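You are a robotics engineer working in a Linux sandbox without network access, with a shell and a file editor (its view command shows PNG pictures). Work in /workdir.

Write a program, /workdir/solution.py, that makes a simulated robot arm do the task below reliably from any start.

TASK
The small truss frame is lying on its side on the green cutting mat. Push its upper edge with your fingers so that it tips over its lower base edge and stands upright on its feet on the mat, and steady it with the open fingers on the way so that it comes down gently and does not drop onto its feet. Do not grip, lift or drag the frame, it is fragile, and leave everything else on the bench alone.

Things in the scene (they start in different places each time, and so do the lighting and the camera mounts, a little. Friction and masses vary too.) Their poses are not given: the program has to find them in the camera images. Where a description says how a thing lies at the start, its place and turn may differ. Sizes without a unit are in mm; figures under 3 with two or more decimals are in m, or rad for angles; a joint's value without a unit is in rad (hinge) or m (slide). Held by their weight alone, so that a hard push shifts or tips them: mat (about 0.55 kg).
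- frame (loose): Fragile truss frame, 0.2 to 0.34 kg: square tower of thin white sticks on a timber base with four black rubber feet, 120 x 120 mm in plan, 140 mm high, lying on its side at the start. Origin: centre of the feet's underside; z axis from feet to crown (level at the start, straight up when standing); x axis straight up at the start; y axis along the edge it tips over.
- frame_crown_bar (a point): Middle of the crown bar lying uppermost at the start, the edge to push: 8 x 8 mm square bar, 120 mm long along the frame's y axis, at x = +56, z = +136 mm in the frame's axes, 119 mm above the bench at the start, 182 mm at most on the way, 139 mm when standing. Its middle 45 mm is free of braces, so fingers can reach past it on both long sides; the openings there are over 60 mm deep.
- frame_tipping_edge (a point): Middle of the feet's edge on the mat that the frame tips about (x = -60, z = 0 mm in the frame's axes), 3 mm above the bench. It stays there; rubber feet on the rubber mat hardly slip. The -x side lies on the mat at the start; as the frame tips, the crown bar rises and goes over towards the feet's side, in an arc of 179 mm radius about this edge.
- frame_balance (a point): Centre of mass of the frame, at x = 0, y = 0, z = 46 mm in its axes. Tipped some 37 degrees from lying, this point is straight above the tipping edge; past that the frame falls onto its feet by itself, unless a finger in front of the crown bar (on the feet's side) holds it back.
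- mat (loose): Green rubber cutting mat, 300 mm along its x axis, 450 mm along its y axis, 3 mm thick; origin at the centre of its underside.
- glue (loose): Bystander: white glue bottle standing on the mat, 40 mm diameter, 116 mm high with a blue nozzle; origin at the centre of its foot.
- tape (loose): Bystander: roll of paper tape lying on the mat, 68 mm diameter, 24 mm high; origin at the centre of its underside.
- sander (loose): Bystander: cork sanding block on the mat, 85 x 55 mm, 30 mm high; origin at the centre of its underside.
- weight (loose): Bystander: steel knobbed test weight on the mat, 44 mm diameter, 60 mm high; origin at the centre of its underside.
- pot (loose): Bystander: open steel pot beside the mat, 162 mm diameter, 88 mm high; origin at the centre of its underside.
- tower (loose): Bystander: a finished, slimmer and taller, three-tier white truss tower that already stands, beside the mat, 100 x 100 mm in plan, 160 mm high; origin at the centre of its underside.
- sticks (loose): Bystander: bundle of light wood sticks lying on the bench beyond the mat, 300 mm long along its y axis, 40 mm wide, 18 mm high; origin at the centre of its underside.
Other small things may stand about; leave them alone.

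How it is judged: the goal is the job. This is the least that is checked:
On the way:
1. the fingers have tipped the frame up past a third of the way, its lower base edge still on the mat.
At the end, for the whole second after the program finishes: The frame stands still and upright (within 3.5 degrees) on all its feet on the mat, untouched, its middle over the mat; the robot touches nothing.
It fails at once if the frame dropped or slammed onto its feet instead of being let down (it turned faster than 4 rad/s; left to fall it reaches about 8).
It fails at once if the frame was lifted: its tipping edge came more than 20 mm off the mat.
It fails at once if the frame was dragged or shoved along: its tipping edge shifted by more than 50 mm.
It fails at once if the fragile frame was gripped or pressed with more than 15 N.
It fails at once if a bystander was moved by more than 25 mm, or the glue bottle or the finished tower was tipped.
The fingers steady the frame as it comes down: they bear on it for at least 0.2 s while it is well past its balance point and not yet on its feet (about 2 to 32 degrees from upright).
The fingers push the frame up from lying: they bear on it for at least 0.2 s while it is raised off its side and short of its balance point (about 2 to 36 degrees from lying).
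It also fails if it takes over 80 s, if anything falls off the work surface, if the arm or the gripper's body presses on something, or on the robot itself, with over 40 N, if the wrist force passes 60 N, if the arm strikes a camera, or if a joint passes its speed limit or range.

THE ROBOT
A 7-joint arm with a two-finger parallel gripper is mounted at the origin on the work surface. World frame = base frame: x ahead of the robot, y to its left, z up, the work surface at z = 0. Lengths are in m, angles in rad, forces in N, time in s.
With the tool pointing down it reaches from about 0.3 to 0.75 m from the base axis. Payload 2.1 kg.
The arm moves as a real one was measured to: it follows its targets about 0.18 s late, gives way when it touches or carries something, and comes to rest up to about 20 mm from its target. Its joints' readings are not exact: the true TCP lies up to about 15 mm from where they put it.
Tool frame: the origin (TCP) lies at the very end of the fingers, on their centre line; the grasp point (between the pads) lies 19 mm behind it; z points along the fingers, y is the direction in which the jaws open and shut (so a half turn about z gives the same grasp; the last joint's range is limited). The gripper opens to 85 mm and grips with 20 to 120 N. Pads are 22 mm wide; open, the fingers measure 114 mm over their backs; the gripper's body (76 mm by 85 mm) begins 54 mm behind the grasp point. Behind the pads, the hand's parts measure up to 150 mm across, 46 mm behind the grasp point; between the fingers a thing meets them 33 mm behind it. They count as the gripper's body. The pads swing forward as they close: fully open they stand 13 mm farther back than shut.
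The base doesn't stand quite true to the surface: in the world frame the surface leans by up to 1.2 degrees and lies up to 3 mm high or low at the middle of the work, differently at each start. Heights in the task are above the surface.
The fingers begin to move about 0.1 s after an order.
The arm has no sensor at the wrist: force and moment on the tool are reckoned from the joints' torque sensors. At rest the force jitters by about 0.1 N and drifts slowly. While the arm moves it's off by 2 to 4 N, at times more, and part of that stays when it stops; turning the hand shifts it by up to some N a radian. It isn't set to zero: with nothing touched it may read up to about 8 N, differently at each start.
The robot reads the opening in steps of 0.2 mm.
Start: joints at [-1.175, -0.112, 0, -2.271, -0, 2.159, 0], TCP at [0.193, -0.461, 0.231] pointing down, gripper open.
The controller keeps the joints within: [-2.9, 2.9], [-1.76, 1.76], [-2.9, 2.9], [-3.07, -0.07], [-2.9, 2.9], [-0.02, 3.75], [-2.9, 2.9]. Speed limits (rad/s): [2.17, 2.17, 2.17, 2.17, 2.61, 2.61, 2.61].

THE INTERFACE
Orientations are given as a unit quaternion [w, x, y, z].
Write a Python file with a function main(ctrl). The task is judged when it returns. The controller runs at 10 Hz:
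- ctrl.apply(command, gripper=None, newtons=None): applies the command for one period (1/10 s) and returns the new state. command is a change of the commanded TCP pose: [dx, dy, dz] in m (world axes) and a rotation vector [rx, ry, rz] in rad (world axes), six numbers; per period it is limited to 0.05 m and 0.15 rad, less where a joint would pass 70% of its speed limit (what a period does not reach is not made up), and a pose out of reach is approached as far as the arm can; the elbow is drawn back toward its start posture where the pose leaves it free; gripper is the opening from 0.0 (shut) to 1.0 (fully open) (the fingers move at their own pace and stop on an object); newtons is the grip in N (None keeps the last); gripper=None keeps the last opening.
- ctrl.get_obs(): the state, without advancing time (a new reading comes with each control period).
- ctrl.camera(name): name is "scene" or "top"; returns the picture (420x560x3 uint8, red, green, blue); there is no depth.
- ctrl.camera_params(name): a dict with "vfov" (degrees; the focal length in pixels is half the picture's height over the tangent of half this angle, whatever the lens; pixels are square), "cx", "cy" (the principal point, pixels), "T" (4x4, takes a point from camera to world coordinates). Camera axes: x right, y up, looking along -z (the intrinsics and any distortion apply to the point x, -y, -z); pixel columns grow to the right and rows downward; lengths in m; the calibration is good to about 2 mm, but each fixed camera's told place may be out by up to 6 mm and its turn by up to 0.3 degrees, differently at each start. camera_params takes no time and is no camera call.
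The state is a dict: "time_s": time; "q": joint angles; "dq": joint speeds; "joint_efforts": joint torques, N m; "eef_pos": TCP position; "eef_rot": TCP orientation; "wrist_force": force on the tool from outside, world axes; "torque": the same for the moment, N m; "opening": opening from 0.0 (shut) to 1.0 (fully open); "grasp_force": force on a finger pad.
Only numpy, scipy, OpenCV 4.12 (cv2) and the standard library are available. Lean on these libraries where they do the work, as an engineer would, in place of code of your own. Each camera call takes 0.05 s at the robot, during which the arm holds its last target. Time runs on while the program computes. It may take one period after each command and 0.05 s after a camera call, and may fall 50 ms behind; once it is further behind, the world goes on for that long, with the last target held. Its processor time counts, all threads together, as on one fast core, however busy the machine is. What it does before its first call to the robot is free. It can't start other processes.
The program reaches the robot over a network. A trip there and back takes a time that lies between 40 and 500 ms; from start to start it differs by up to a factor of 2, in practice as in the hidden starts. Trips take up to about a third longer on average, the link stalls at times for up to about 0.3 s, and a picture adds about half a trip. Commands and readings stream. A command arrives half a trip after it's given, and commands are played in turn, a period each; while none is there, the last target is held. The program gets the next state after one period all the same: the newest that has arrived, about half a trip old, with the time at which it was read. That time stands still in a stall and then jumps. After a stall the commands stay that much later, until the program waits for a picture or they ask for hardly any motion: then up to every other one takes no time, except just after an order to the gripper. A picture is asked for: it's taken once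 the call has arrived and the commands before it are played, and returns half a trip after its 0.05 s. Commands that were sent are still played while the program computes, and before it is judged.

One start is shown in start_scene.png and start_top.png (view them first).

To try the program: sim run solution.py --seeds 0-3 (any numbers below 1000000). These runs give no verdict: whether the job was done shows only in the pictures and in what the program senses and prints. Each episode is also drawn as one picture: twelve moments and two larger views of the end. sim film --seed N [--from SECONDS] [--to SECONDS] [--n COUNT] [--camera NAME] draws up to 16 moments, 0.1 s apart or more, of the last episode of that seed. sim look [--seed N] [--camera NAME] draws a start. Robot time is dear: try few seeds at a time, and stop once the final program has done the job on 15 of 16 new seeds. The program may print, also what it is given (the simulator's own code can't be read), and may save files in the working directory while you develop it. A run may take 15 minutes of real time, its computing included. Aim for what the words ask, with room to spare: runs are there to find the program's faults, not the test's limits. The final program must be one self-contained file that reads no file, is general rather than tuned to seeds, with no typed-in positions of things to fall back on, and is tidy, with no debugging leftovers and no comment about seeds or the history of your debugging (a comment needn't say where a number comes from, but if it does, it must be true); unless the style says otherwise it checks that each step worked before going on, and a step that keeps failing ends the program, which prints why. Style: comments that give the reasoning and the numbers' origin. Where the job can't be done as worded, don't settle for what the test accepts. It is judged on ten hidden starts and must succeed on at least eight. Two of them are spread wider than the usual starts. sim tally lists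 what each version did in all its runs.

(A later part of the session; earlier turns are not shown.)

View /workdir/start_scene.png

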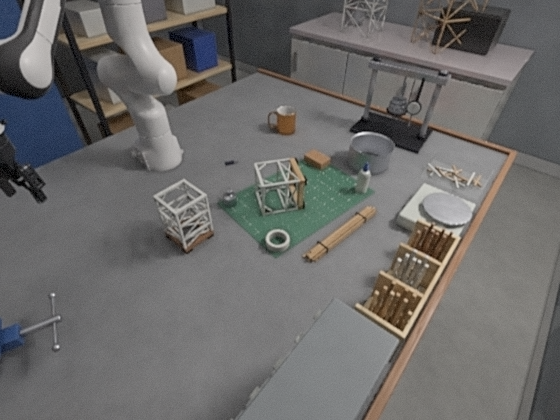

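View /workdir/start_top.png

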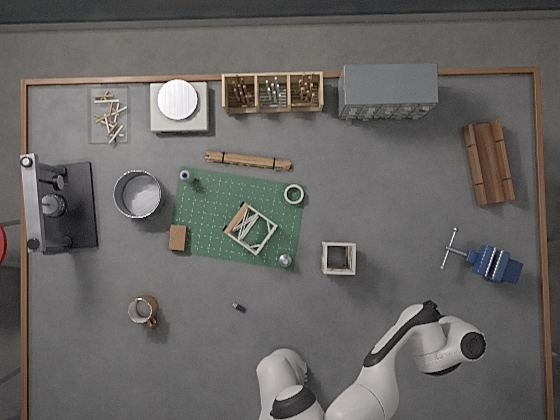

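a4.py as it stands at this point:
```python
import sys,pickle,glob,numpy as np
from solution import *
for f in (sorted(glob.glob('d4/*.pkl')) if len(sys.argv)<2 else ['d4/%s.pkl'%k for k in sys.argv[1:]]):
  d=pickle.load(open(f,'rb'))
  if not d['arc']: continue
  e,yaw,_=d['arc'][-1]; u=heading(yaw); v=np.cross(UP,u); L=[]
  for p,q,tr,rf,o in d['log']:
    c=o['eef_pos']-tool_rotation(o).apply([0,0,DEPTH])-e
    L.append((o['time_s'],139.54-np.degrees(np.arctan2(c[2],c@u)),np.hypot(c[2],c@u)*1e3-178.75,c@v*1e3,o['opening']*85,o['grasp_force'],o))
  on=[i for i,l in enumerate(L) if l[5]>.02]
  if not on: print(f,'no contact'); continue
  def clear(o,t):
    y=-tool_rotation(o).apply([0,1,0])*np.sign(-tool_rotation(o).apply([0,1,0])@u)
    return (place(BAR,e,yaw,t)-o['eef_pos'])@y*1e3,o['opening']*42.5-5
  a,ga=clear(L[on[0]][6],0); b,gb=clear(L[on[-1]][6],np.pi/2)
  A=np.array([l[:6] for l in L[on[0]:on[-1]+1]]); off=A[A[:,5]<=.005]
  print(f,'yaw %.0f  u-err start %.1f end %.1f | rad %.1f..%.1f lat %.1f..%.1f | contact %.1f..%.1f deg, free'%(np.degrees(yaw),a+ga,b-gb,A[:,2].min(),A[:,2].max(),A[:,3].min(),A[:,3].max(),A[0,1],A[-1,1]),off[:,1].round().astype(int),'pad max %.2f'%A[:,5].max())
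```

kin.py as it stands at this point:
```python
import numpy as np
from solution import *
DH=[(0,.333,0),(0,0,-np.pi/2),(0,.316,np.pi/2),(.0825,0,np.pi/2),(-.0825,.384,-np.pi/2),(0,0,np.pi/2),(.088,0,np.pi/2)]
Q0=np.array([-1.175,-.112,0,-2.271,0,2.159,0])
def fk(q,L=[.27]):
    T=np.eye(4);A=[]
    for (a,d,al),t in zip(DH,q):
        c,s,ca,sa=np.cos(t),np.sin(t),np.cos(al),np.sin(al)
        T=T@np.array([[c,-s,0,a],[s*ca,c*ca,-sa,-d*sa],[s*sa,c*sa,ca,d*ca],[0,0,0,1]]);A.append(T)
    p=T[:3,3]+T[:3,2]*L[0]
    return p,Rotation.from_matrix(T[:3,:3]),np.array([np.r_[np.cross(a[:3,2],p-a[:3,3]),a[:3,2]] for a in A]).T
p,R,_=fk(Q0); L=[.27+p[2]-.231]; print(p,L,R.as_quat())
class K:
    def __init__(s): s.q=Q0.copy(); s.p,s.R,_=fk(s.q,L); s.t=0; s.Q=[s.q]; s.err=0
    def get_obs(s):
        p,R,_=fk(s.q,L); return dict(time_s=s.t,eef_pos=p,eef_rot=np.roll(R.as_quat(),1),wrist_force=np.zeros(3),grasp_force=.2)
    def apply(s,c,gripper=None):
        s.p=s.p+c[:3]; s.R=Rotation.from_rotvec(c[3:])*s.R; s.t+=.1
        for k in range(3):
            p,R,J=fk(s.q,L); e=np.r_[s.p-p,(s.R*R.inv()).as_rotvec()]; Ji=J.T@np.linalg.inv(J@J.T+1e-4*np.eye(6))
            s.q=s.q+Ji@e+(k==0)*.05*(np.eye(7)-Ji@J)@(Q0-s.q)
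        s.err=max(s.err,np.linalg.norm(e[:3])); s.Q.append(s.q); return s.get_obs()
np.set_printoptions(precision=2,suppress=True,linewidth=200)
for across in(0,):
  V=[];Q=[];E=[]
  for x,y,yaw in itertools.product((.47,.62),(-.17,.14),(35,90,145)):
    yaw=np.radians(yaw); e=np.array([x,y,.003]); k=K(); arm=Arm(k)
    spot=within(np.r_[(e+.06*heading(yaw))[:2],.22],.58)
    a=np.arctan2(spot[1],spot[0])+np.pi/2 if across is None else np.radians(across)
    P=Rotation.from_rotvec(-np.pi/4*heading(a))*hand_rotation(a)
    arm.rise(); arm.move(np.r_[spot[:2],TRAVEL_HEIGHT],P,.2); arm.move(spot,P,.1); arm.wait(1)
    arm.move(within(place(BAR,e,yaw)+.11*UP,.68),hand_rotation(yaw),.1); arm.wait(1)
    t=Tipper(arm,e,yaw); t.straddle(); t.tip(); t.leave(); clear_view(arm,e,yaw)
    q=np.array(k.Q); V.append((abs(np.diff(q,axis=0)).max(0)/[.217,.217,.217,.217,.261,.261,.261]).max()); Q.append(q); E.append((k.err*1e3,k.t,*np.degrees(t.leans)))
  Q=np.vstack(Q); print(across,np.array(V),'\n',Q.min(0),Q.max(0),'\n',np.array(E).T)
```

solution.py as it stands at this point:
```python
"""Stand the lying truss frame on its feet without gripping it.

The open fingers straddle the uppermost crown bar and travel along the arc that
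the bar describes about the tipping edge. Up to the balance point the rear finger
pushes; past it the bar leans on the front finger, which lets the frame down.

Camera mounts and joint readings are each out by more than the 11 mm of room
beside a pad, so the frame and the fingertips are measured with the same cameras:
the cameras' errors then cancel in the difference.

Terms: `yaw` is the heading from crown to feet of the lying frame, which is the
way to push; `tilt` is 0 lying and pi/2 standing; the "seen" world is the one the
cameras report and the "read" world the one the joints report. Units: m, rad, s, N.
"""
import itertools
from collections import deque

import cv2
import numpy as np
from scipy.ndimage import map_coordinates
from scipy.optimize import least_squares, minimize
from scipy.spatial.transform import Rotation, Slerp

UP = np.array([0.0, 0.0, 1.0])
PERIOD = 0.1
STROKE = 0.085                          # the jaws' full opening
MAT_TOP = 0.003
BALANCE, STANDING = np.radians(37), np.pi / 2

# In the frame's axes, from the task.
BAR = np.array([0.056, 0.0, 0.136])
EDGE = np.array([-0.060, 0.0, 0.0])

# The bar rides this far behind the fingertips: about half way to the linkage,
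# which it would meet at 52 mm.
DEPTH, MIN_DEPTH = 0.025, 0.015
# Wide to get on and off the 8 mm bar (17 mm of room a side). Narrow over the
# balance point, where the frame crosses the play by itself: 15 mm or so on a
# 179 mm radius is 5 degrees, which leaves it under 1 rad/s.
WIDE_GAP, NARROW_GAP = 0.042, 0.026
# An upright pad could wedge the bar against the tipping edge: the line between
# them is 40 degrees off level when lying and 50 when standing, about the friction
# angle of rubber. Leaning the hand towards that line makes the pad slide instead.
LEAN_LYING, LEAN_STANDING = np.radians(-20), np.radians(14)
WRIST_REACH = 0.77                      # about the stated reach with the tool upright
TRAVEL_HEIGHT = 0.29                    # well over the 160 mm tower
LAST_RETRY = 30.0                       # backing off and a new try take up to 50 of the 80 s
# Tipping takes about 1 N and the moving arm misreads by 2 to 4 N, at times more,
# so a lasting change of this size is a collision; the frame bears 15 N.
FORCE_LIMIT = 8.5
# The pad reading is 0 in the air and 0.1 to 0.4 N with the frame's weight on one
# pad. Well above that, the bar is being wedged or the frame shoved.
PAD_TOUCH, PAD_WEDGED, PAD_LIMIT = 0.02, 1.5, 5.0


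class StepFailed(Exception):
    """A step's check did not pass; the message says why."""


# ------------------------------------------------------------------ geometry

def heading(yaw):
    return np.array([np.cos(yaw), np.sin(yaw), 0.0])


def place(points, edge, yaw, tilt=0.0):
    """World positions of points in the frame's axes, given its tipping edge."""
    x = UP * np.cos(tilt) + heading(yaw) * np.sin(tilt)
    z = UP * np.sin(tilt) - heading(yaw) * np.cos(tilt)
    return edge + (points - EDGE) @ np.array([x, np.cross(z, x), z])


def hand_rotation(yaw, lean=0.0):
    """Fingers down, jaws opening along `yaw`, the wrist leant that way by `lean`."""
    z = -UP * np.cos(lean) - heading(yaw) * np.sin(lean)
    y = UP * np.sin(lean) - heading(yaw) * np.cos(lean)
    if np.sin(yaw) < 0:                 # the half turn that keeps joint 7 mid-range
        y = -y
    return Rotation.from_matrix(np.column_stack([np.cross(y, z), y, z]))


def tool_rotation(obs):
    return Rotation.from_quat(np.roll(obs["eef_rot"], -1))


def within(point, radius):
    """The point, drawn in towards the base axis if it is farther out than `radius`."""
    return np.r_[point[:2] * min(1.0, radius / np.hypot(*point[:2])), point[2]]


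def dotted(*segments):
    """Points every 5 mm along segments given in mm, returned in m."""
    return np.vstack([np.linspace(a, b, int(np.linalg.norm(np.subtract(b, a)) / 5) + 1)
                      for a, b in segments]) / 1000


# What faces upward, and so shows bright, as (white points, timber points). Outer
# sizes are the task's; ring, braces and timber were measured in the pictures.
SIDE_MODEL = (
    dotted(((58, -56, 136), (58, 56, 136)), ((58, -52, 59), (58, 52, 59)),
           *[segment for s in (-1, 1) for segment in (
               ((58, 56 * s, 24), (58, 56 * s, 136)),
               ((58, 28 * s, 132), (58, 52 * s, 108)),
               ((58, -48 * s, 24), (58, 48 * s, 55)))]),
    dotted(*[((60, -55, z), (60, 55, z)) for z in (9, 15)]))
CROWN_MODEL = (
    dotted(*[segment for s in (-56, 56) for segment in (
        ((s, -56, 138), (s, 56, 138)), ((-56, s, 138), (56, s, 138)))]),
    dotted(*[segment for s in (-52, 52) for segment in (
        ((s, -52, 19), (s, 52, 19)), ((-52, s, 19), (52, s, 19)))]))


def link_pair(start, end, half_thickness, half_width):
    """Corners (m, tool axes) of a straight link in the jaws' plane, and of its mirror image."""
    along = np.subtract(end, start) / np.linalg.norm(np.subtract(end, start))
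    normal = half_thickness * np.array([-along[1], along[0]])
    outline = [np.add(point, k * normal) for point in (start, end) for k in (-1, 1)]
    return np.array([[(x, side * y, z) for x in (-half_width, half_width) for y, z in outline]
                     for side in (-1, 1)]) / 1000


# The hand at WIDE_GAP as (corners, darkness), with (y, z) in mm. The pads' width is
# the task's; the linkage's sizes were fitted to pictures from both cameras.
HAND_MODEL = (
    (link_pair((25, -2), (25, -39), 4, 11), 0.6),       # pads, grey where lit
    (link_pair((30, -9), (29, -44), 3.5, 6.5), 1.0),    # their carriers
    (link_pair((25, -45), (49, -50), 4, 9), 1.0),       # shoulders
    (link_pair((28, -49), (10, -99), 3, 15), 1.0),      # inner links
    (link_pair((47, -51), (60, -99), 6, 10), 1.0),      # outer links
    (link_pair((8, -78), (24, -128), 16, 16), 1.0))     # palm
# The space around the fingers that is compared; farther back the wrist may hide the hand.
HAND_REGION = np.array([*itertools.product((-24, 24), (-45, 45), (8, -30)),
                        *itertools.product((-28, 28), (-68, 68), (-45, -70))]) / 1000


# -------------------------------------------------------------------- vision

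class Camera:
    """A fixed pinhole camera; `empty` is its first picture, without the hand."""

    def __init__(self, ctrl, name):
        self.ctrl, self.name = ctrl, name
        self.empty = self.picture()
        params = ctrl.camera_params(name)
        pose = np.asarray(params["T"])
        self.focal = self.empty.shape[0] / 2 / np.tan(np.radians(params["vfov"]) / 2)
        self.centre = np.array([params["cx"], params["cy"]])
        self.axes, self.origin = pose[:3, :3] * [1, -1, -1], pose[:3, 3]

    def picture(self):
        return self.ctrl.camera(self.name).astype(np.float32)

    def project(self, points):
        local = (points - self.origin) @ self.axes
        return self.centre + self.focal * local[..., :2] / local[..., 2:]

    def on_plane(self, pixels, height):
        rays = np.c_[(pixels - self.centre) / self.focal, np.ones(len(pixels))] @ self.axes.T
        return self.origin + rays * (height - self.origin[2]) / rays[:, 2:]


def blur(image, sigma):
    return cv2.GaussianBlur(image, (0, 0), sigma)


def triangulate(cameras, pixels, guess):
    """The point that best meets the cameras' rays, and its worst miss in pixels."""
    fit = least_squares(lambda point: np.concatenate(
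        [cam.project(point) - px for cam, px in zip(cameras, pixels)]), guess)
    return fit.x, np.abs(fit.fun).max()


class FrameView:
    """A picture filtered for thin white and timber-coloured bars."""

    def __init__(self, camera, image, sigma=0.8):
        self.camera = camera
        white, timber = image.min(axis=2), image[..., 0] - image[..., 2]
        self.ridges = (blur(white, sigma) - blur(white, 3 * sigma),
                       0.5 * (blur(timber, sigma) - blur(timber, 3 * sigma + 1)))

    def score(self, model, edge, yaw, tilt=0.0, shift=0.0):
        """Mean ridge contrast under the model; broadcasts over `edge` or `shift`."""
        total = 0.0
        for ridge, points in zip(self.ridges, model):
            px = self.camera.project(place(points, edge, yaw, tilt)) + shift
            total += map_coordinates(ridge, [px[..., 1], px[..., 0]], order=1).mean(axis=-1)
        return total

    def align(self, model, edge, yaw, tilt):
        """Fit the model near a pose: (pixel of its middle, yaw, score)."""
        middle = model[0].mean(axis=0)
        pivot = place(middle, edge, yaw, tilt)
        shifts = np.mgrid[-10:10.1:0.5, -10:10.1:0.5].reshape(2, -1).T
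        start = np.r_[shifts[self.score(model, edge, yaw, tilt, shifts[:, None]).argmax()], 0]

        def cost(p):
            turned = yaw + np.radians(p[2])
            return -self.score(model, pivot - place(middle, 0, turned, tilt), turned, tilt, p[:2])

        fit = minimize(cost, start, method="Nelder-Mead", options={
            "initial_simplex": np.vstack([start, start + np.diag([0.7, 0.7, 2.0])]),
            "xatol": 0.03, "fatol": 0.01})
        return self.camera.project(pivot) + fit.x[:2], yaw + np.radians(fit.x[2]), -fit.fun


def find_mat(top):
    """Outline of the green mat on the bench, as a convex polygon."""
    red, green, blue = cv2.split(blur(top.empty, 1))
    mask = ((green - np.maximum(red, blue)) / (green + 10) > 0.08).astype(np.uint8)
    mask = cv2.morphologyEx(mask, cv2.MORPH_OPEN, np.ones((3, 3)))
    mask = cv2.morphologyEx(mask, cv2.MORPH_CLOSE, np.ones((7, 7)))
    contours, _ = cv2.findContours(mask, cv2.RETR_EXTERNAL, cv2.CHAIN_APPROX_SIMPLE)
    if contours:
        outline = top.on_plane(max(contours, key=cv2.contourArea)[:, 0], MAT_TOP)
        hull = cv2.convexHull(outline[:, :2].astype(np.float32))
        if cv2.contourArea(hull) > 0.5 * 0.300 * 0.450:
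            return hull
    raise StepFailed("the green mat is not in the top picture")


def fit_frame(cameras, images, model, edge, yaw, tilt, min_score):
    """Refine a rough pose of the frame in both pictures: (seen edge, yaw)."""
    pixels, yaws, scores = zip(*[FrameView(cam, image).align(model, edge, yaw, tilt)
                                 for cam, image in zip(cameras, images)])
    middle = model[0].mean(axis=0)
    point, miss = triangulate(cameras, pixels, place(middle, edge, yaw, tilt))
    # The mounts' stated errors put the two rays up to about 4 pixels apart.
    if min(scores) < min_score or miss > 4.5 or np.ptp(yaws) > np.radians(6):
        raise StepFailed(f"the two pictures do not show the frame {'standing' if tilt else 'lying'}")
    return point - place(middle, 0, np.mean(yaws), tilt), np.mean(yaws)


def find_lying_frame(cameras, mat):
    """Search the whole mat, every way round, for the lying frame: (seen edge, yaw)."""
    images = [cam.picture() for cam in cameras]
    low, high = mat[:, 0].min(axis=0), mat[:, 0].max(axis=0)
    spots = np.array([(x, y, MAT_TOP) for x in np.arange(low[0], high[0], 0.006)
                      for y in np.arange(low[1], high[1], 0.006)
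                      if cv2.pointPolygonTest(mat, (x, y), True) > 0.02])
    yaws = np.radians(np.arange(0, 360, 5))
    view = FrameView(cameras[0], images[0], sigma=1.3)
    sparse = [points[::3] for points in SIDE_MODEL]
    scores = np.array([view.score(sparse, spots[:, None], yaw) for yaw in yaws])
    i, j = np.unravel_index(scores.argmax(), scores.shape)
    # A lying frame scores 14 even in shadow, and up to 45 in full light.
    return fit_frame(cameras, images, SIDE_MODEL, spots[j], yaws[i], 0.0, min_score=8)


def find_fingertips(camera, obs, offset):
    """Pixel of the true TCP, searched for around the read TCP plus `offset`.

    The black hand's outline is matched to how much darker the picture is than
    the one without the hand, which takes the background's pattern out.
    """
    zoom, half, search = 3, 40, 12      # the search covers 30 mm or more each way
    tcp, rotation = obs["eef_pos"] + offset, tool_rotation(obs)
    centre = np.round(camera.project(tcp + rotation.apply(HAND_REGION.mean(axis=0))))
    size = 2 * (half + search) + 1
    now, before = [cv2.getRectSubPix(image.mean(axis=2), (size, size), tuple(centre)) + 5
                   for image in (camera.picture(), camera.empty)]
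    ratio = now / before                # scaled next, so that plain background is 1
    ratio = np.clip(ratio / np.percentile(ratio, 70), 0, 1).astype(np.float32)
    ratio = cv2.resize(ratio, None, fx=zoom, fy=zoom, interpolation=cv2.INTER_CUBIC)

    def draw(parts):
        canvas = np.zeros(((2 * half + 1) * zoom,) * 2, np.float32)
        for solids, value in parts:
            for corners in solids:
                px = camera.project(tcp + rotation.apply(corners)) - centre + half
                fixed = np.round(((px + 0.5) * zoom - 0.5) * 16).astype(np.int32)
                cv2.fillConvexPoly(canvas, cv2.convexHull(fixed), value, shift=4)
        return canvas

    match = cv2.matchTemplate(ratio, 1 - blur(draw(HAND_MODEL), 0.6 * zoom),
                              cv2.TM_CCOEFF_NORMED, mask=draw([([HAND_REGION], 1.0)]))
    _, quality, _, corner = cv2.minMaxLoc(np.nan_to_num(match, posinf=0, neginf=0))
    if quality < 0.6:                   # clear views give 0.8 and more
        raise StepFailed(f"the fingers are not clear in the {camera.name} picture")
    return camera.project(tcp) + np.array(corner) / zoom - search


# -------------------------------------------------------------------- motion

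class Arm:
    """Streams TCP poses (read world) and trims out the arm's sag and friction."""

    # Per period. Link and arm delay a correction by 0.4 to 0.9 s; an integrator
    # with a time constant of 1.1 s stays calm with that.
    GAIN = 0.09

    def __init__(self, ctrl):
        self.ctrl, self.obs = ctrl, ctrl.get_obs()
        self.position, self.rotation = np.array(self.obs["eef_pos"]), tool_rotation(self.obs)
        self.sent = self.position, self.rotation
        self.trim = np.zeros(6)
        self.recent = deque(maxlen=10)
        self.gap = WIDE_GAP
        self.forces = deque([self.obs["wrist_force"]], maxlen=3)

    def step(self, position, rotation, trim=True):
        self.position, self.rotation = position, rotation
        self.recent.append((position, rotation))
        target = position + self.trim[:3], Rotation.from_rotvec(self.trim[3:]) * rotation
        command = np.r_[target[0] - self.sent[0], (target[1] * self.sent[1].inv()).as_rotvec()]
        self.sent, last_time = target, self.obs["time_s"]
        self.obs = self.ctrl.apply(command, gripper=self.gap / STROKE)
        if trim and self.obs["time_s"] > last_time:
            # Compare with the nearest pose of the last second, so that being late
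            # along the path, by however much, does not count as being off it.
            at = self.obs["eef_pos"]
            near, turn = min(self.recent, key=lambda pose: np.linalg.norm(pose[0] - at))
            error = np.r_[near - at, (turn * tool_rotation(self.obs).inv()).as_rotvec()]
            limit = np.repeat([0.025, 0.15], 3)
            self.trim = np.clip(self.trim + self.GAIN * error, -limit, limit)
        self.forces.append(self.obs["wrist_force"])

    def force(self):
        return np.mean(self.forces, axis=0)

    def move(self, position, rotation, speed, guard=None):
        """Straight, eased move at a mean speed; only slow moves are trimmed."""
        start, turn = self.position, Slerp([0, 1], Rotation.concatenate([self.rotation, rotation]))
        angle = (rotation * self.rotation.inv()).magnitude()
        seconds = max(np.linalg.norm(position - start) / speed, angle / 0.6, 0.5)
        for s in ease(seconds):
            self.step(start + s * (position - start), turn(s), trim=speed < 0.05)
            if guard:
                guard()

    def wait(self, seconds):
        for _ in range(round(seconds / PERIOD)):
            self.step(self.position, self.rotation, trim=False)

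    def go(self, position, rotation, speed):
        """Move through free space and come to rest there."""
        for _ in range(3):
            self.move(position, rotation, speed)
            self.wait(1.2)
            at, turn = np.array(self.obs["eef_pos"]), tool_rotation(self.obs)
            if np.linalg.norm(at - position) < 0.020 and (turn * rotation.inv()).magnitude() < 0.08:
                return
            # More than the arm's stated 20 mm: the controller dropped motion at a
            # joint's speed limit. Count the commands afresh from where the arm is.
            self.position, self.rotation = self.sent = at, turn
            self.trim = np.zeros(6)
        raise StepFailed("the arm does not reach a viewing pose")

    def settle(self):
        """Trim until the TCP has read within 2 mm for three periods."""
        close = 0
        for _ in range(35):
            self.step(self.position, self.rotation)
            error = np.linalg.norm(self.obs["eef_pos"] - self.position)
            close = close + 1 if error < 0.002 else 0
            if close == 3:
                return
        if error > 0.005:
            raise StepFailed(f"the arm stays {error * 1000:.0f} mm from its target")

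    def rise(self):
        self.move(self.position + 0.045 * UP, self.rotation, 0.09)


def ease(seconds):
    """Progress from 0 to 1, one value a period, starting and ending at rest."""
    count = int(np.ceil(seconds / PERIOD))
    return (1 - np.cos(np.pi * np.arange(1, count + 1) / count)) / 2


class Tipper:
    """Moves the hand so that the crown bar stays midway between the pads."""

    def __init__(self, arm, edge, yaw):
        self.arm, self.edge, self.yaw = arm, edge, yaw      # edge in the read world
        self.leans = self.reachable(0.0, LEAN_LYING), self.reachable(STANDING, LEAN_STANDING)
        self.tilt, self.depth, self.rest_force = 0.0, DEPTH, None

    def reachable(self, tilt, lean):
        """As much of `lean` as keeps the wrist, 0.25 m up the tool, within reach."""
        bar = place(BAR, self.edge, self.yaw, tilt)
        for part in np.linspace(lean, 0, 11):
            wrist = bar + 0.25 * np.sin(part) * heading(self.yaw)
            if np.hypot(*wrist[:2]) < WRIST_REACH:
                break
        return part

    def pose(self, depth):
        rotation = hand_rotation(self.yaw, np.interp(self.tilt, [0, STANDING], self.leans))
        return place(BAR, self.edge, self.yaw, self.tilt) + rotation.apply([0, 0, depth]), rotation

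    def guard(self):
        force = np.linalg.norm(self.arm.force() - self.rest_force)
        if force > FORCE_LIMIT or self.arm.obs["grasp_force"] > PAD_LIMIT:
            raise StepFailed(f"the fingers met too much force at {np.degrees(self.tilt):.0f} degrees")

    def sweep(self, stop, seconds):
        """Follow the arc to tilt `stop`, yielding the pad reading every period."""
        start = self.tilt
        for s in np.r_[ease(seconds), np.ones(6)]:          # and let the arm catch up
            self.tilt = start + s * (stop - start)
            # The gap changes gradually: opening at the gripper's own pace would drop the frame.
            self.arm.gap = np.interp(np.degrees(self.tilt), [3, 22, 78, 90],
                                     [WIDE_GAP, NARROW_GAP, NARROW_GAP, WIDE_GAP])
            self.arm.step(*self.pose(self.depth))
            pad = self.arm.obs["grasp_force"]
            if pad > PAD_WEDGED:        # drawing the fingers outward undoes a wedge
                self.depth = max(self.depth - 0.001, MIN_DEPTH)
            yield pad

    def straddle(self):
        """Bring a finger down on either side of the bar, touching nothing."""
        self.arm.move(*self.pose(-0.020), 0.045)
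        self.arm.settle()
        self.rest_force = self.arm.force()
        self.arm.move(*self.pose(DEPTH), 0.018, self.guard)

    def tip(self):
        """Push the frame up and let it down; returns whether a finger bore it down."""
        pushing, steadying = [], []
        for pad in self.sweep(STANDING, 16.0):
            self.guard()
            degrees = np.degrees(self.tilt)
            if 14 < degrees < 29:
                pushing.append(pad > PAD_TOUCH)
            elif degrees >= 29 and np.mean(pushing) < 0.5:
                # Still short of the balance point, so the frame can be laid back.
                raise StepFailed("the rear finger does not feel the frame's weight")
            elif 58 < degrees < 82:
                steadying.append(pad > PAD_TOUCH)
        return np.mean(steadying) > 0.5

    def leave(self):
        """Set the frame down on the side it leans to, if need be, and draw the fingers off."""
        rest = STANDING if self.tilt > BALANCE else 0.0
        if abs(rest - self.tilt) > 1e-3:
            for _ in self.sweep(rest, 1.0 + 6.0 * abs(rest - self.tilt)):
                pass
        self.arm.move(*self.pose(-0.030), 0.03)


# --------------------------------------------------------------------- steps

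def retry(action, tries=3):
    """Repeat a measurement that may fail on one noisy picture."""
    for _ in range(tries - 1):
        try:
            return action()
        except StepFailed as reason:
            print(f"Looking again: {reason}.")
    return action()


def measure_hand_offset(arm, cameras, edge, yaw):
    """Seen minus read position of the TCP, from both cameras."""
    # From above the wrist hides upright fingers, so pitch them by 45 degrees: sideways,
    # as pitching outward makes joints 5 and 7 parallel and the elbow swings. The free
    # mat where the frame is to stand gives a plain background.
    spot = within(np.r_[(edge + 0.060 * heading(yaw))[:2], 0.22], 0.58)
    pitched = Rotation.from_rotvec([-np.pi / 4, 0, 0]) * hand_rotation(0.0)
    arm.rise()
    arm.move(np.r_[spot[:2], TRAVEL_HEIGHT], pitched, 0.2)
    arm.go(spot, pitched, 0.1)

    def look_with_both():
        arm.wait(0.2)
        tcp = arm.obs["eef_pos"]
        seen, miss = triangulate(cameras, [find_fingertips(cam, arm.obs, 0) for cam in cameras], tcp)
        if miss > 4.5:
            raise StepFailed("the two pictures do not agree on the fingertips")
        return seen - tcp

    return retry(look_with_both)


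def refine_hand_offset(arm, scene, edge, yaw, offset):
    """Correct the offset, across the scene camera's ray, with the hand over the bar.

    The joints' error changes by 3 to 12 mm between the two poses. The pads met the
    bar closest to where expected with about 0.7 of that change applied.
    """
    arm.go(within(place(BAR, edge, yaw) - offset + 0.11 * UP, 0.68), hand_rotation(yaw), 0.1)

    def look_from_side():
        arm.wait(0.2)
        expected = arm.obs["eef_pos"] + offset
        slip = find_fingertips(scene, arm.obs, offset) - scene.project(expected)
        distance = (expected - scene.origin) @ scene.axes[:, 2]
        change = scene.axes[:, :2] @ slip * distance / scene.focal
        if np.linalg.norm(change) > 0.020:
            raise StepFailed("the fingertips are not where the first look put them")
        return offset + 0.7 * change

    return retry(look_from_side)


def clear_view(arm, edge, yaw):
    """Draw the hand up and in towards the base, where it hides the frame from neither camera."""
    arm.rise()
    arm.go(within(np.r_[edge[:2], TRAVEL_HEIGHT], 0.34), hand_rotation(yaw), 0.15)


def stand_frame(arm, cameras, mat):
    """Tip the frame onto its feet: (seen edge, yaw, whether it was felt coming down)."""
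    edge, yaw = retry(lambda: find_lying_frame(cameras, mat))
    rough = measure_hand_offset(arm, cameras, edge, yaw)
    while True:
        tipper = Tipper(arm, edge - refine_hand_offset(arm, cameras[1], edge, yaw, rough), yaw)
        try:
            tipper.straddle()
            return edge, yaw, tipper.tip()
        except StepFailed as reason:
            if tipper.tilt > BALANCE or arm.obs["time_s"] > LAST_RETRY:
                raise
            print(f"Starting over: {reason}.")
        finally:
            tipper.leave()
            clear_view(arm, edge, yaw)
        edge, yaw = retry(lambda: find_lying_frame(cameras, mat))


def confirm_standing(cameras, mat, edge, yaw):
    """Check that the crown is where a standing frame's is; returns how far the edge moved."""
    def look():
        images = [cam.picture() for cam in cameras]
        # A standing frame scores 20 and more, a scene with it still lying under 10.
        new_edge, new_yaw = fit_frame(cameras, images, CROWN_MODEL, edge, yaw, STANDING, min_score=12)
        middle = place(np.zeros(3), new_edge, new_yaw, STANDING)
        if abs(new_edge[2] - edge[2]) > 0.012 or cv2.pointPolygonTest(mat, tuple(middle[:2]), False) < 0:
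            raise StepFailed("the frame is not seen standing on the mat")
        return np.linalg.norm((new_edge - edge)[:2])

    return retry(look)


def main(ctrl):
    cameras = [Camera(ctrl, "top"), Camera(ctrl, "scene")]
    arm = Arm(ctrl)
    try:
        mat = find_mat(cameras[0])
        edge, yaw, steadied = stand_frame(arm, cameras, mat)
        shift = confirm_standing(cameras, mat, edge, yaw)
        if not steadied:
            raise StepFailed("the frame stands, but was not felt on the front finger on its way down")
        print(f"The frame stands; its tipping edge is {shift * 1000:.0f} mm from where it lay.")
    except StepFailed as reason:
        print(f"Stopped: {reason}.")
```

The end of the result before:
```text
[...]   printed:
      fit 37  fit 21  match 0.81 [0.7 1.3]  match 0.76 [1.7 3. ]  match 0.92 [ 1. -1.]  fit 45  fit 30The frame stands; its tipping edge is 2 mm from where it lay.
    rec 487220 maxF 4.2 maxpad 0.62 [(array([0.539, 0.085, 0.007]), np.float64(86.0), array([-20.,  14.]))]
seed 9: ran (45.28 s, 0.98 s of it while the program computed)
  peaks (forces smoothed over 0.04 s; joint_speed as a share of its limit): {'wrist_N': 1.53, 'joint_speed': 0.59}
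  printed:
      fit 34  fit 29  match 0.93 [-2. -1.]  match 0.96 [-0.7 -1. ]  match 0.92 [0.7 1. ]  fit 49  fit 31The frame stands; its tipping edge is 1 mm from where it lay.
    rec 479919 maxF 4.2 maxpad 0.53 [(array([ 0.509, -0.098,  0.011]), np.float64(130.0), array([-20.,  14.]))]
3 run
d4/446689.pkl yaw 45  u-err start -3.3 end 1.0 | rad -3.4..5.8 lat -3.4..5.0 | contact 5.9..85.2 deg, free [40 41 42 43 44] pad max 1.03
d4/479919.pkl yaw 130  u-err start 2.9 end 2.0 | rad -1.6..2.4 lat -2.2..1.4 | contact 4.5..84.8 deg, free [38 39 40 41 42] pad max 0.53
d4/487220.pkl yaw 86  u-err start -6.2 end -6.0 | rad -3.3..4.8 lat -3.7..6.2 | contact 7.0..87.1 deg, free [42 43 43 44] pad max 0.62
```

```bash
cd /workdir; cat > a7.py <<'E'
import sys,pickle,glob,numpy as np
np.set_printoptions(precision=2,suppress=True,linewidth=200)
for f in sorted(glob.glob('d4/*.pkl')):
  d=pickle.load(open(f,'rb')); L=d['log']
  dq=np.array([l[4]['dq'] for l in L])/[2.17,2.17,2.17,2.17,2.61,2.61,2.61]; i,j=np.unravel_index(abs(dq).argmax(),dq.shape)
  F=np.array([l[4]['wrist_force'] for l in L]); m=max([0]+[np.linalg.norm(F[k-2:k+1].mean(0)-l[3]) for k,l in enumerate(L) if l[3] is not None])
  q=np.array([l[4]['q'] for l in L]); tr=np.array([l[2] for l in L])
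  print(f,'step',i,len(L),'joint',j+1,round(dq[i,j],2),'F %.1f'%m,'trim',abs(tr).max(0)*[1e3,1e3,1e3,57,57,57],q.min(0),q.max(0))
if len(sys.argv)>1:
  for i,l in enumerate(pickle.load(open('d4/%s.pkl'%sys.argv[1],'rb'))['log']):
    if i%6==0 and i<170: print(i,l[4]['q'],l[0],(l[4]['eef_pos']-l[0])*1e3)
E
python3 a7.py 487220
cat > a8.py <<'E'
import pickle,glob,sys
from solution import *
class C:
    def __init__(s,d,n): s.d=d; s.q=[p for p in d['pics'] if p[0]==n]; s.i=0
    def camera(s,n): return s.q[s.i][1]
    def camera_params(s,n): return s.d['P'][n]
t=[]
for f in ['d4/%s.pkl'%k for k in sys.argv[1:]]:
    d=pickle.load(open(f,'rb'))
    for n,k in(('top',0),('scene',0),('scene',1)):
        c=C(d,n); cam=Camera(c,n); c.i=[i for i,p in enumerate(c.q) if p[3]>0][k]; _,im,o,_=c.q[c.i]
        px=find_fingertips(cam,o,0); ce=np.round(px); H=32; Z=5
        vis=cv2.resize(cv2.getRectSubPix(im,(2*H+1,2*H+1),tuple(ce)),None,fx=Z,fy=Z,interpolation=cv2.INTER_CUBIC); vis=(255*(vis/255.)**.7).astype(np.uint8)
        m=np.zeros(vis.shape[:2],np.uint8)
        for bs,_ in HAND_MODEL:
          for b in bs: cv2.fillConvexPoly(m,cv2.convexHull(((cam.project(o['eef_pos']+tool_rotation(o).apply(b))+px-cam.project(o['eef_pos'])-ce+H+.5)*Z).astype(np.int32)),1)
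        cv2.drawContours(vis,cv2.findContours(m,cv2.RETR_LIST,cv2.CHAIN_APPROX_NONE)[0],-1,(255,0,0),1); t.append(vis)
while len(t)%6:t.append(t[0]*0)
cv2.imwrite('z.png',np.vstack([np.hstack(t[i:i+6]) for i in range(0,len(t),6)])[...,::-1])
E
python3 a8.py 446689 479919 487220
```

View /workdir/z.png

```text
d4/446689.pkl step 33 401 joint 3 0.67 F 2.9 trim [5.86 3.   4.14 2.39 1.43 1.58] [-1.65 -0.92 -0.08 -2.59 -0.48  1.61 -0.  ] [ 0.28  0.72  1.85 -1.11  0.69  2.7   1.92]
d4/479919.pkl step 75 398 joint 7 -0.59 F 3.5 trim [6.79 3.29 7.46 1.94 1.63 1.02] [-1.26 -0.71 -0.13 -2.71 -0.56  1.71 -1.12] [-0.01  0.66  1.46 -1.37  0.12  2.66  1.96]
d4/487220.pkl step 37 375 joint 3 0.66 F 4.0 trim [9.92 7.69 8.22 1.5  1.32 1.29] [-1.56 -0.91 -0.14 -2.64 -0.3   1.73 -0.47] [ 0.51  0.34  1.85 -1.76  0.45  2.36  1.92]
0 [-1.18 -0.11 -0.   -2.27 -0.    2.16  0.  ] [ 0.19 -0.46  0.23] [ 0.02  0.01 -4.28]
6 [-1.17 -0.11 -0.   -2.27  0.    2.16 -0.  ] [ 0.19 -0.46  0.28] [ -2.53  -4.87 -44.75]
12 [-1.17 -0.16  0.   -2.22 -0.    2.07 -0.  ] [ 0.23 -0.39  0.28] [-39.36 -72.66  -6.32]
18 [-1.11 -0.31  0.09 -2.38  0.    2.13  0.18] [ 0.31 -0.26  0.28] [ -69.52 -136.17   -6.32]
24 [-0.95 -0.6   0.34 -2.62  0.01  2.21  0.62] [ 0.4  -0.1   0.28] [ -81.79 -156.1    -5.54]
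30 [-0.8  -0.68  0.74 -2.6  -0.01  2.19  1.24] [0.48 0.04 0.29] [ -82.82 -139.86   -9.38]
36 [-1.02 -0.44  1.32 -2.23 -0.27  1.95  1.83] [0.53 0.13 0.29] [-62.81 -93.07 -10.71]
42 [-1.48 -0.52  1.82 -1.87 -0.18  1.78  1.92] [0.54 0.15 0.28] [-19.88 -30.23  11.37]
48 [-1.55 -0.74  1.83 -1.76 -0.03  1.73  1.86] [0.54 0.15 0.22] [-8.6  -5.72 52.14]
54 [-1.56 -0.87  1.85 -1.8   0.07  1.8   1.85] [0.54 0.15 0.22] [-8.46 -5.87 -1.26]
60 [-1.56 -0.88  1.84 -1.8   0.11  1.8   1.83] [0.54 0.15 0.22] [-7.5  -7.86 -2.07]
66 [-1.55 -0.91  1.81 -1.8   0.14  1.81  1.79] [0.54 0.13 0.22] [-4.85  6.74 -2.66]
72 [-1.47 -0.86  1.73 -1.96  0.14  1.99  1.56] [0.54 0.08 0.22] [ 6.93 29.45 -0.45]
78 [-1.33 -0.56  1.52 -2.21  0.04  2.24  1.12] [0.54 0.02 0.23] [ 5.92 33.42  8.54]
84 [-1.07 -0.23  1.11 -2.29 -0.02  2.3   0.57] [ 0.53 -0.03  0.23] [-1.93 27.25  1.68]
90 [-0.89 -0.11  0.82 -2.25  0.    2.22  0.11] [ 0.53 -0.05  0.23] [-7.81  0.36 -3.02]
96 [-0.73 -0.04  0.62 -2.19  0.01  2.16 -0.04] [ 0.53 -0.05  0.23] [-6.49 -9.71 -4.54]
102 [-0.61 -0.04  0.51 -2.19  0.01  2.16 -0.04] [ 0.53 -0.05  0.23] [-6.49 -8.33 -3.76]
108 [-0.49 -0.04  0.39 -2.19  0.01  2.16 -0.04] [ 0.53 -0.05  0.22] [-6.37 -6.7   8.26]
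114 [-0.44  0.    0.3  -2.19  0.1   2.16 -0.12] [ 0.53 -0.05  0.19] [-8.11 -1.43 26.71]
120 [-0.42  0.09  0.23 -2.19  0.27  2.21 -0.3 ] [ 0.53 -0.06  0.15] [-1.79  1.13 23.74]
126 [-0.42  0.16  0.19 -2.19  0.4   2.23 -0.44] [ 0.53 -0.06  0.14] [0.04 0.97 1.16]
132 [-0.41  0.17  0.17 -2.19  0.42  2.24 -0.46] [ 0.53 -0.06  0.14] [ 1.46 -0.66  0.62]
138 [-0.4   0.17  0.16 -2.19  0.42  2.25 -0.46] [ 0.53 -0.05  0.13] [ 3.32 -3.76 11.3 ]
144 [-0.37  0.19  0.15 -2.21  0.43  2.29 -0.46] [ 0.53 -0.05  0.11] [ 1.98 -3.89 11.98]
150 [-0.36  0.22  0.15 -2.22  0.44  2.33 -0.47] [ 0.53 -0.04  0.1 ] [ 0.59 -2.57  7.91]
156 [-0.35  0.23  0.15 -2.23  0.45  2.35 -0.47] [ 0.53 -0.04  0.1 ] [ 0.14 -0.64  1.37]
162 [-0.34  0.23  0.14 -2.23  0.45  2.35 -0.47] [ 0.53 -0.04  0.1 ] [ 0.17 -1.43 -0.56]
168 [-0.34  0.23  0.14 -2.23  0.45  2.35 -0.47] [ 0.53 -0.04  0.1 ] [ 0.79 -1.92 -3.38]
```

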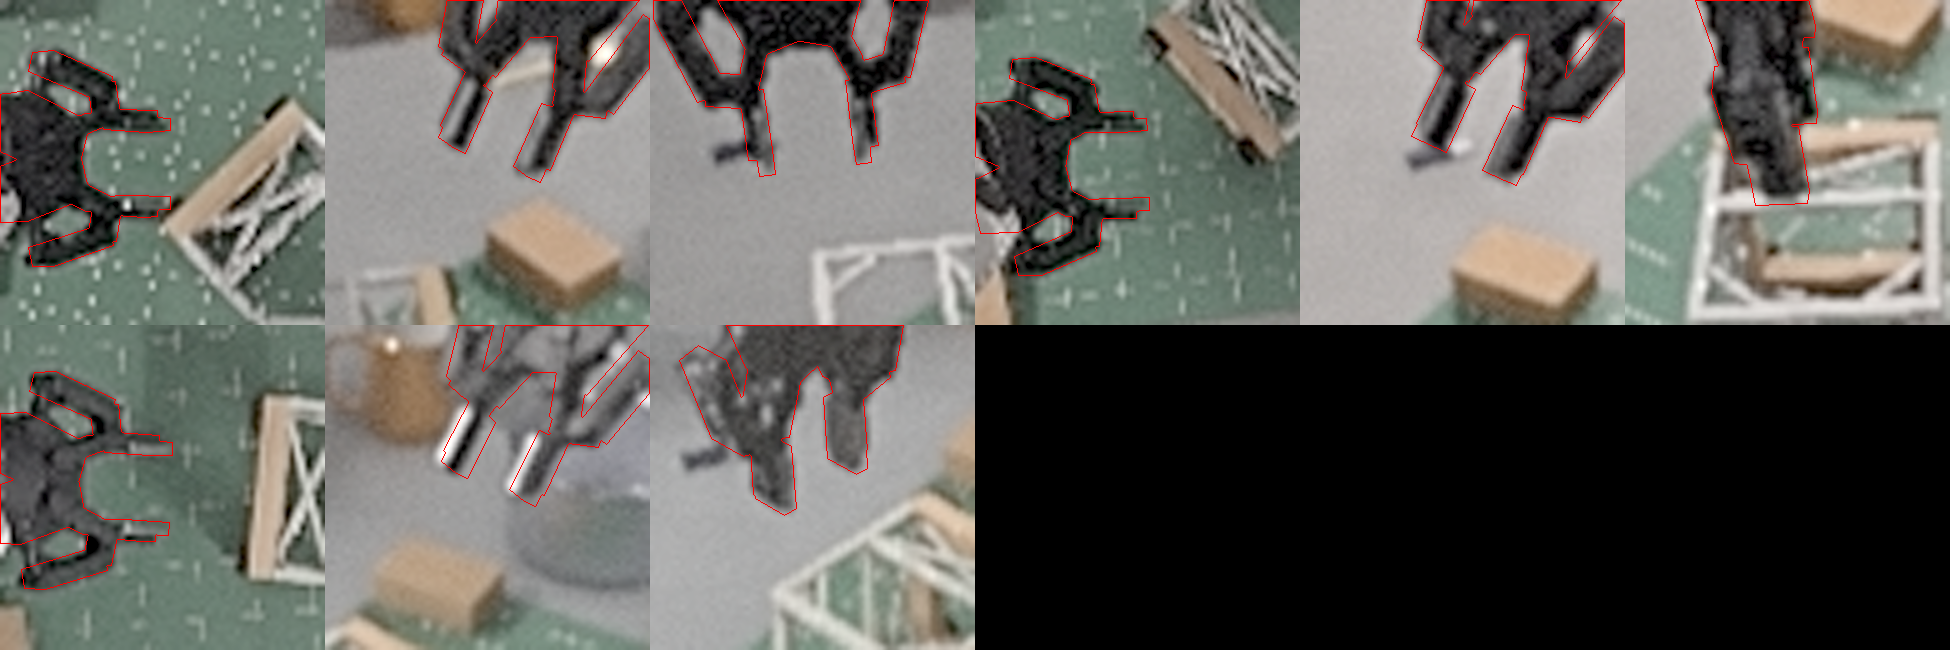

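```bash
cd /workdir; sed -e 's/for across in(0,)/for across in(0,35,50,65,125,140)/' -e 's/(k==0)\*.05/(k==0)*.04/' -e 's/(.47,.62),(-.17,.14),(35,90,145)/(.49,.6),(-.14,.1),(45,130)/' -e 's/,.\\n.,np.array(E).T//' kin.py > kin2.py; python3 kin2.py
```

```text
[ 0.19273533 -0.46125827  0.24180665] [np.float64(0.28080664540820066)] [ 8.32328984e-01 -5.54281935e-01 -9.28146248e-17  3.01637089e-17]
0 [0.49 0.46 0.44 0.38 0.71 0.59 0.51 0.58] 
 [-3.02 -1.24 -0.   -2.87 -0.46  1.4  -1.5 ] [ 0.24  0.87  2.11 -0.84  1.23  2.79  1.76]
35 [0.45 0.51 0.44 0.44 0.42 1.4  0.51 0.58] 
 [-3.02 -1.24 -0.   -2.88 -0.35  1.41 -1.5 ] [ 0.24  0.87  2.12 -0.84  1.14  2.98  1.32]
50 [0.45 0.49 0.44 0.45 0.42 0.48 0.51 0.71] 
 [-2.7  -1.16 -0.   -2.98 -0.48  1.41 -1.22] [ 0.24  0.92  2.13 -0.84  1.14  3.16  1.32]
65 [0.44 0.56 0.44 0.47 0.49 0.77 0.51 1.15] 
 [-2.7  -1.16 -0.22 -3.05 -0.48  1.41 -1.22] [ 0.24  0.92  2.13 -0.84  1.14  3.37  1.32]
125 [0.53 0.39 0.68 0.91 0.6  0.57 0.73 0.68] 
 [-1.18 -0.99 -0.46 -2.99 -0.59  1.48 -1.95] [ 0.91  0.92  0.88 -0.84  1.69  3.2   1.32]
140 [0.49 0.36 0.57 0.47 0.55 0.48 0.63 0.55] 
 [-1.18 -0.91 -0.21 -2.92 -0.59  1.48 -2.1 ] [ 0.24  0.92  0.88 -0.84  1.42  2.79  1.32]
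```

```bash
cd /workdir; python3 - <<'E'
s=open('solution.py').read()
def cut(a,b,new):
    global s
    i=s.index(a); j=s.index(b,i) if b else len(s); s=s[:i]+new+s[j:]
def rep(a,b):
    global s
    assert s.count(a)>=1,(a,s.count(a)); s=s.replace(a,b)
cut("def retry(","def clear_view",'''def retry(action):
    """Try a measurement up to three times; `action` gets the number of the try."""
    for attempt in range(2):
        try:
            return action(attempt)
        except StepFailed as reason:
            print(f"Looking again: {reason}.")
    return action(2)


def measure_hand_offset(arm, cameras, edge, yaw):
    """Seen minus read position of the TCP, from both cameras."""
    # From above the wrist hides upright fingers, so they are pitched by about 45 degrees,
    # pointing ahead and to the left. Straight ahead would make joints 5 and 7 parallel,
    # and to the right swings the elbow far out. The free mat where the frame is to
    # stand gives a plain background.
    jaws = np.radians(140)
    spot = within(np.r_[(edge + 0.090 * heading(yaw))[:2], 0.22], 0.64)

    def pitched(degrees):
        return Rotation.from_rotvec(-np.radians(degrees) * heading(jaws)) * hand_rotation(jaws)

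    def look(attempt):
        # Each try has another pose, in case glare or a dark background spoilt the last.
        arm.go(spot + attempt * np.array([0, -0.04, 0.01]), pitched((45, 56, 38)[attempt]), 0.1)
        tcp = arm.obs["eef_pos"]
        seen, miss = triangulate(cameras, [find_fingertips(cam, arm.obs, 0) for cam in cameras], tcp)
        if miss > MAX_RAY_MISS:
            raise StepFailed("the two pictures do not agree on the fingers")
        return seen - tcp

    arm.rise()
    arm.move(np.r_[spot[:2], TRAVEL_HEIGHT], pitched(45), 0.2)
    return retry(look)


def refine_hand_offset(arm, scene, edge, yaw, offset):
    """Correct the offset, across the scene camera's ray, with the hand over the bar.

    The joints' error changes by up to about 12 mm between the two poses. The pads
    met the bar closest to where expected with about 0.7 of that change applied.
    """
    def look(attempt):
        hover = place(BAR, edge, yaw) - offset + (0.11 + 0.03 * attempt) * UP
        arm.go(within(hover, 0.68), hand_rotation(yaw, 0.15 * attempt), 0.1)
        expected = arm.obs["eef_pos"] + offset
        slip = find_fingertips(scene, arm.obs, offset) - scene.project(expected)
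        distance = (expected - scene.origin) @ scene.axes[:, 2]
        change = scene.axes[:, :2] @ slip * distance / scene.focal
        if np.linalg.norm(change) > 0.020:
            raise StepFailed("the fingers are not where the first look put them")
        return offset + 0.7 * change

    return retry(look)


''')
rep("retry(lambda: ","retry(lambda _: ")
rep("    def look():","    def look(_):")
rep("    # The mounts' stated errors put the two rays up to about 4 pixels apart.\n","")
rep("miss > 4.5","miss > MAX_RAY_MISS")
rep("LAST_RETRY = ","MAX_RAY_MISS = 4.5                      # pixels; a little over the mounts' stated errors\nLAST_RETRY = ")
open('solution.py','w').write(s)
E
rm d4/*; cat solution.py harness_tail.py > dev.py; sim run dev.py --seeds 8,10,11 | grep -v drawn; python3 a4.py; python3 a7.py;  python3 a8.py $(ls d4 | sed s/.pkl//)
cat dev.py > fault.py; cat >> fault.py <<'E'
_r=refine_hand_offset; _n=[0]
def refine_hand_offset(*a):
    _n[0]+=1
    return _r(*a)-(0.045*UP if _n[0]==1 else 0)
E
sed -i 's#d4/#d5/#' fault.py; mkdir -p d5; sim run fault.py --seeds 12
```

View /workdir/z.png

```text
seed 8: ran (46.09 s, 1.31 s of it while the program computed)
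  peaks (forces smoothed over 0.04 s; joint_speed as a share of its limit): {'wrist_N': 1.46, 'joint_speed': 0.59}
  printed:
      fit 37  fit 21  match 0.88 [1. 2.]  match 0.83 [-0.3  3.3]  match 0.92 [ 2. -1.]  fit 45  fit 29The frame stands; its tipping edge is 2 mm from where it lay.
    rec 487220 maxF 5.2 maxpad 0.54 [(array([0.541, 0.086, 0.009]), np.float64(86.0), array([-20.,  14.]))]
seed 10: ran (45.14 s, 0.77 s of it while the program computed)
  peaks (forces smoothed over 0.04 s; joint_speed as a share of its limit): {'wrist_N': 1.79, 'joint_speed': 0.37}
  printed:
      fit 36  fit 28  match 0.91 [-2.3  1. ]  match 0.96 [2.3 0. ]  match 0.95 [1.3 0.3]  fit 49  fit 34The frame stands; its tipping edge is 1 mm from where it lay.
    rec 506793 maxF 4.2 maxpad 0.45 [(array([ 0.566, -0.039,  0.01 ]), np.float64(109.0), array([-20.,  14.]))]
seed 11: ran (44.48 s, 0.68 s of it while the program computed)
  peaks (forces smoothed over 0.04 s; joint_speed as a share of its limit): {'wrist_N': 1.87, 'joint_speed': 0.64}
  printed:
      fit 30  fit 19  match 0.83 [-0.7  4. ]  match 0.93 [-3.3  1.3]  match 0.95 [ 0.7 -0.7]  fit 42  fit 35The frame stands; its tipping edge is 3 mm from where it lay.
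    rec 434917 maxF 5.0 maxpad 0.86 [(array([0.537, 0.054, 0.006]), np.float64(50.0), array([-20.,  14.]))]
3 run
d4/434917.pkl yaw 50  u-err start -5.4 end -4.0 | rad -4.2..4.9 lat -4.2..4.8 | contact 6.5..86.6 deg, free [41 43 44 44] pad max 0.86
d4/487220.pkl yaw 86  u-err start -4.3 end -5.7 | rad -4.0..5.3 lat -6.5..6.9 | contact 6.1..87.1 deg, free [41 41 42 44 44] pad max 0.54
d4/506793.pkl yaw 109  u-err start 3.5 end 3.2 | rad -1.9..2.1 lat -3.6..2.4 | contact 4.0..84.0 deg, free [39 40 41 42] pad max 0.45
d4/434917.pkl step 75 388 joint 7 0.64 F 4.8 trim [9.39 2.12 5.81 1.63 0.95 1.03] [-1.17 -0.66 -0.13 -2.7  -0.13  1.76 -1.83] [ 0.33  0.54  0.16 -1.49  1.28  2.75  1.04]
d4/487220.pkl step 72 400 joint 7 0.59 F 4.7 trim [9.4  5.28 8.39 1.5  1.29 1.21] [-1.18 -0.7  -0.14 -2.8  -0.24  1.93 -1.82] [ 0.51  0.35  0.09 -1.84  1.36  2.75  0.63]
d4/506793.pkl step 73 395 joint 7 0.37 F 4.0 trim [6.43 4.23 7.55 2.12 1.29 0.95] [-1.18 -0.67 -0.18 -2.7  -0.37  1.85 -1.9 ] [ 0.26  0.6   0.1  -1.51  1.2   2.51  0.14]
seed 12: ran (70.04 s, 1.77 s of it while the program computed)
  peaks (forces smoothed over 0.04 s; joint_speed as a share of its limit): {'wrist_N': 1.72, 'joint_speed': 0.58}
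  printed:
      fit 37  fit 23  match 0.90 [-3.   1.3]  match 0.88 [0.3 2.7]  match 0.95 [-0.7 -1. ]Starting over: the rear finger does not feel the frame's weight.
      fit 36  fit 23  match 0.95 [-0.7 -0.7]  fit 51  fit 28The frame stands; its tipping edge is 3 mm from where it lay.
    rec 436122 maxF 3.7 maxpad 0.50 [(array([ 0.513, -0.003,  0.054]), np.float64(52.0), array([-20.,  14.])), (array([ 0.513, -0.003,  0.009]), np.float64(52.0), array([-20.,  14.]))]
seed 12 drawn, picture: /workdir/pics/film_28_12.png
1 run
```

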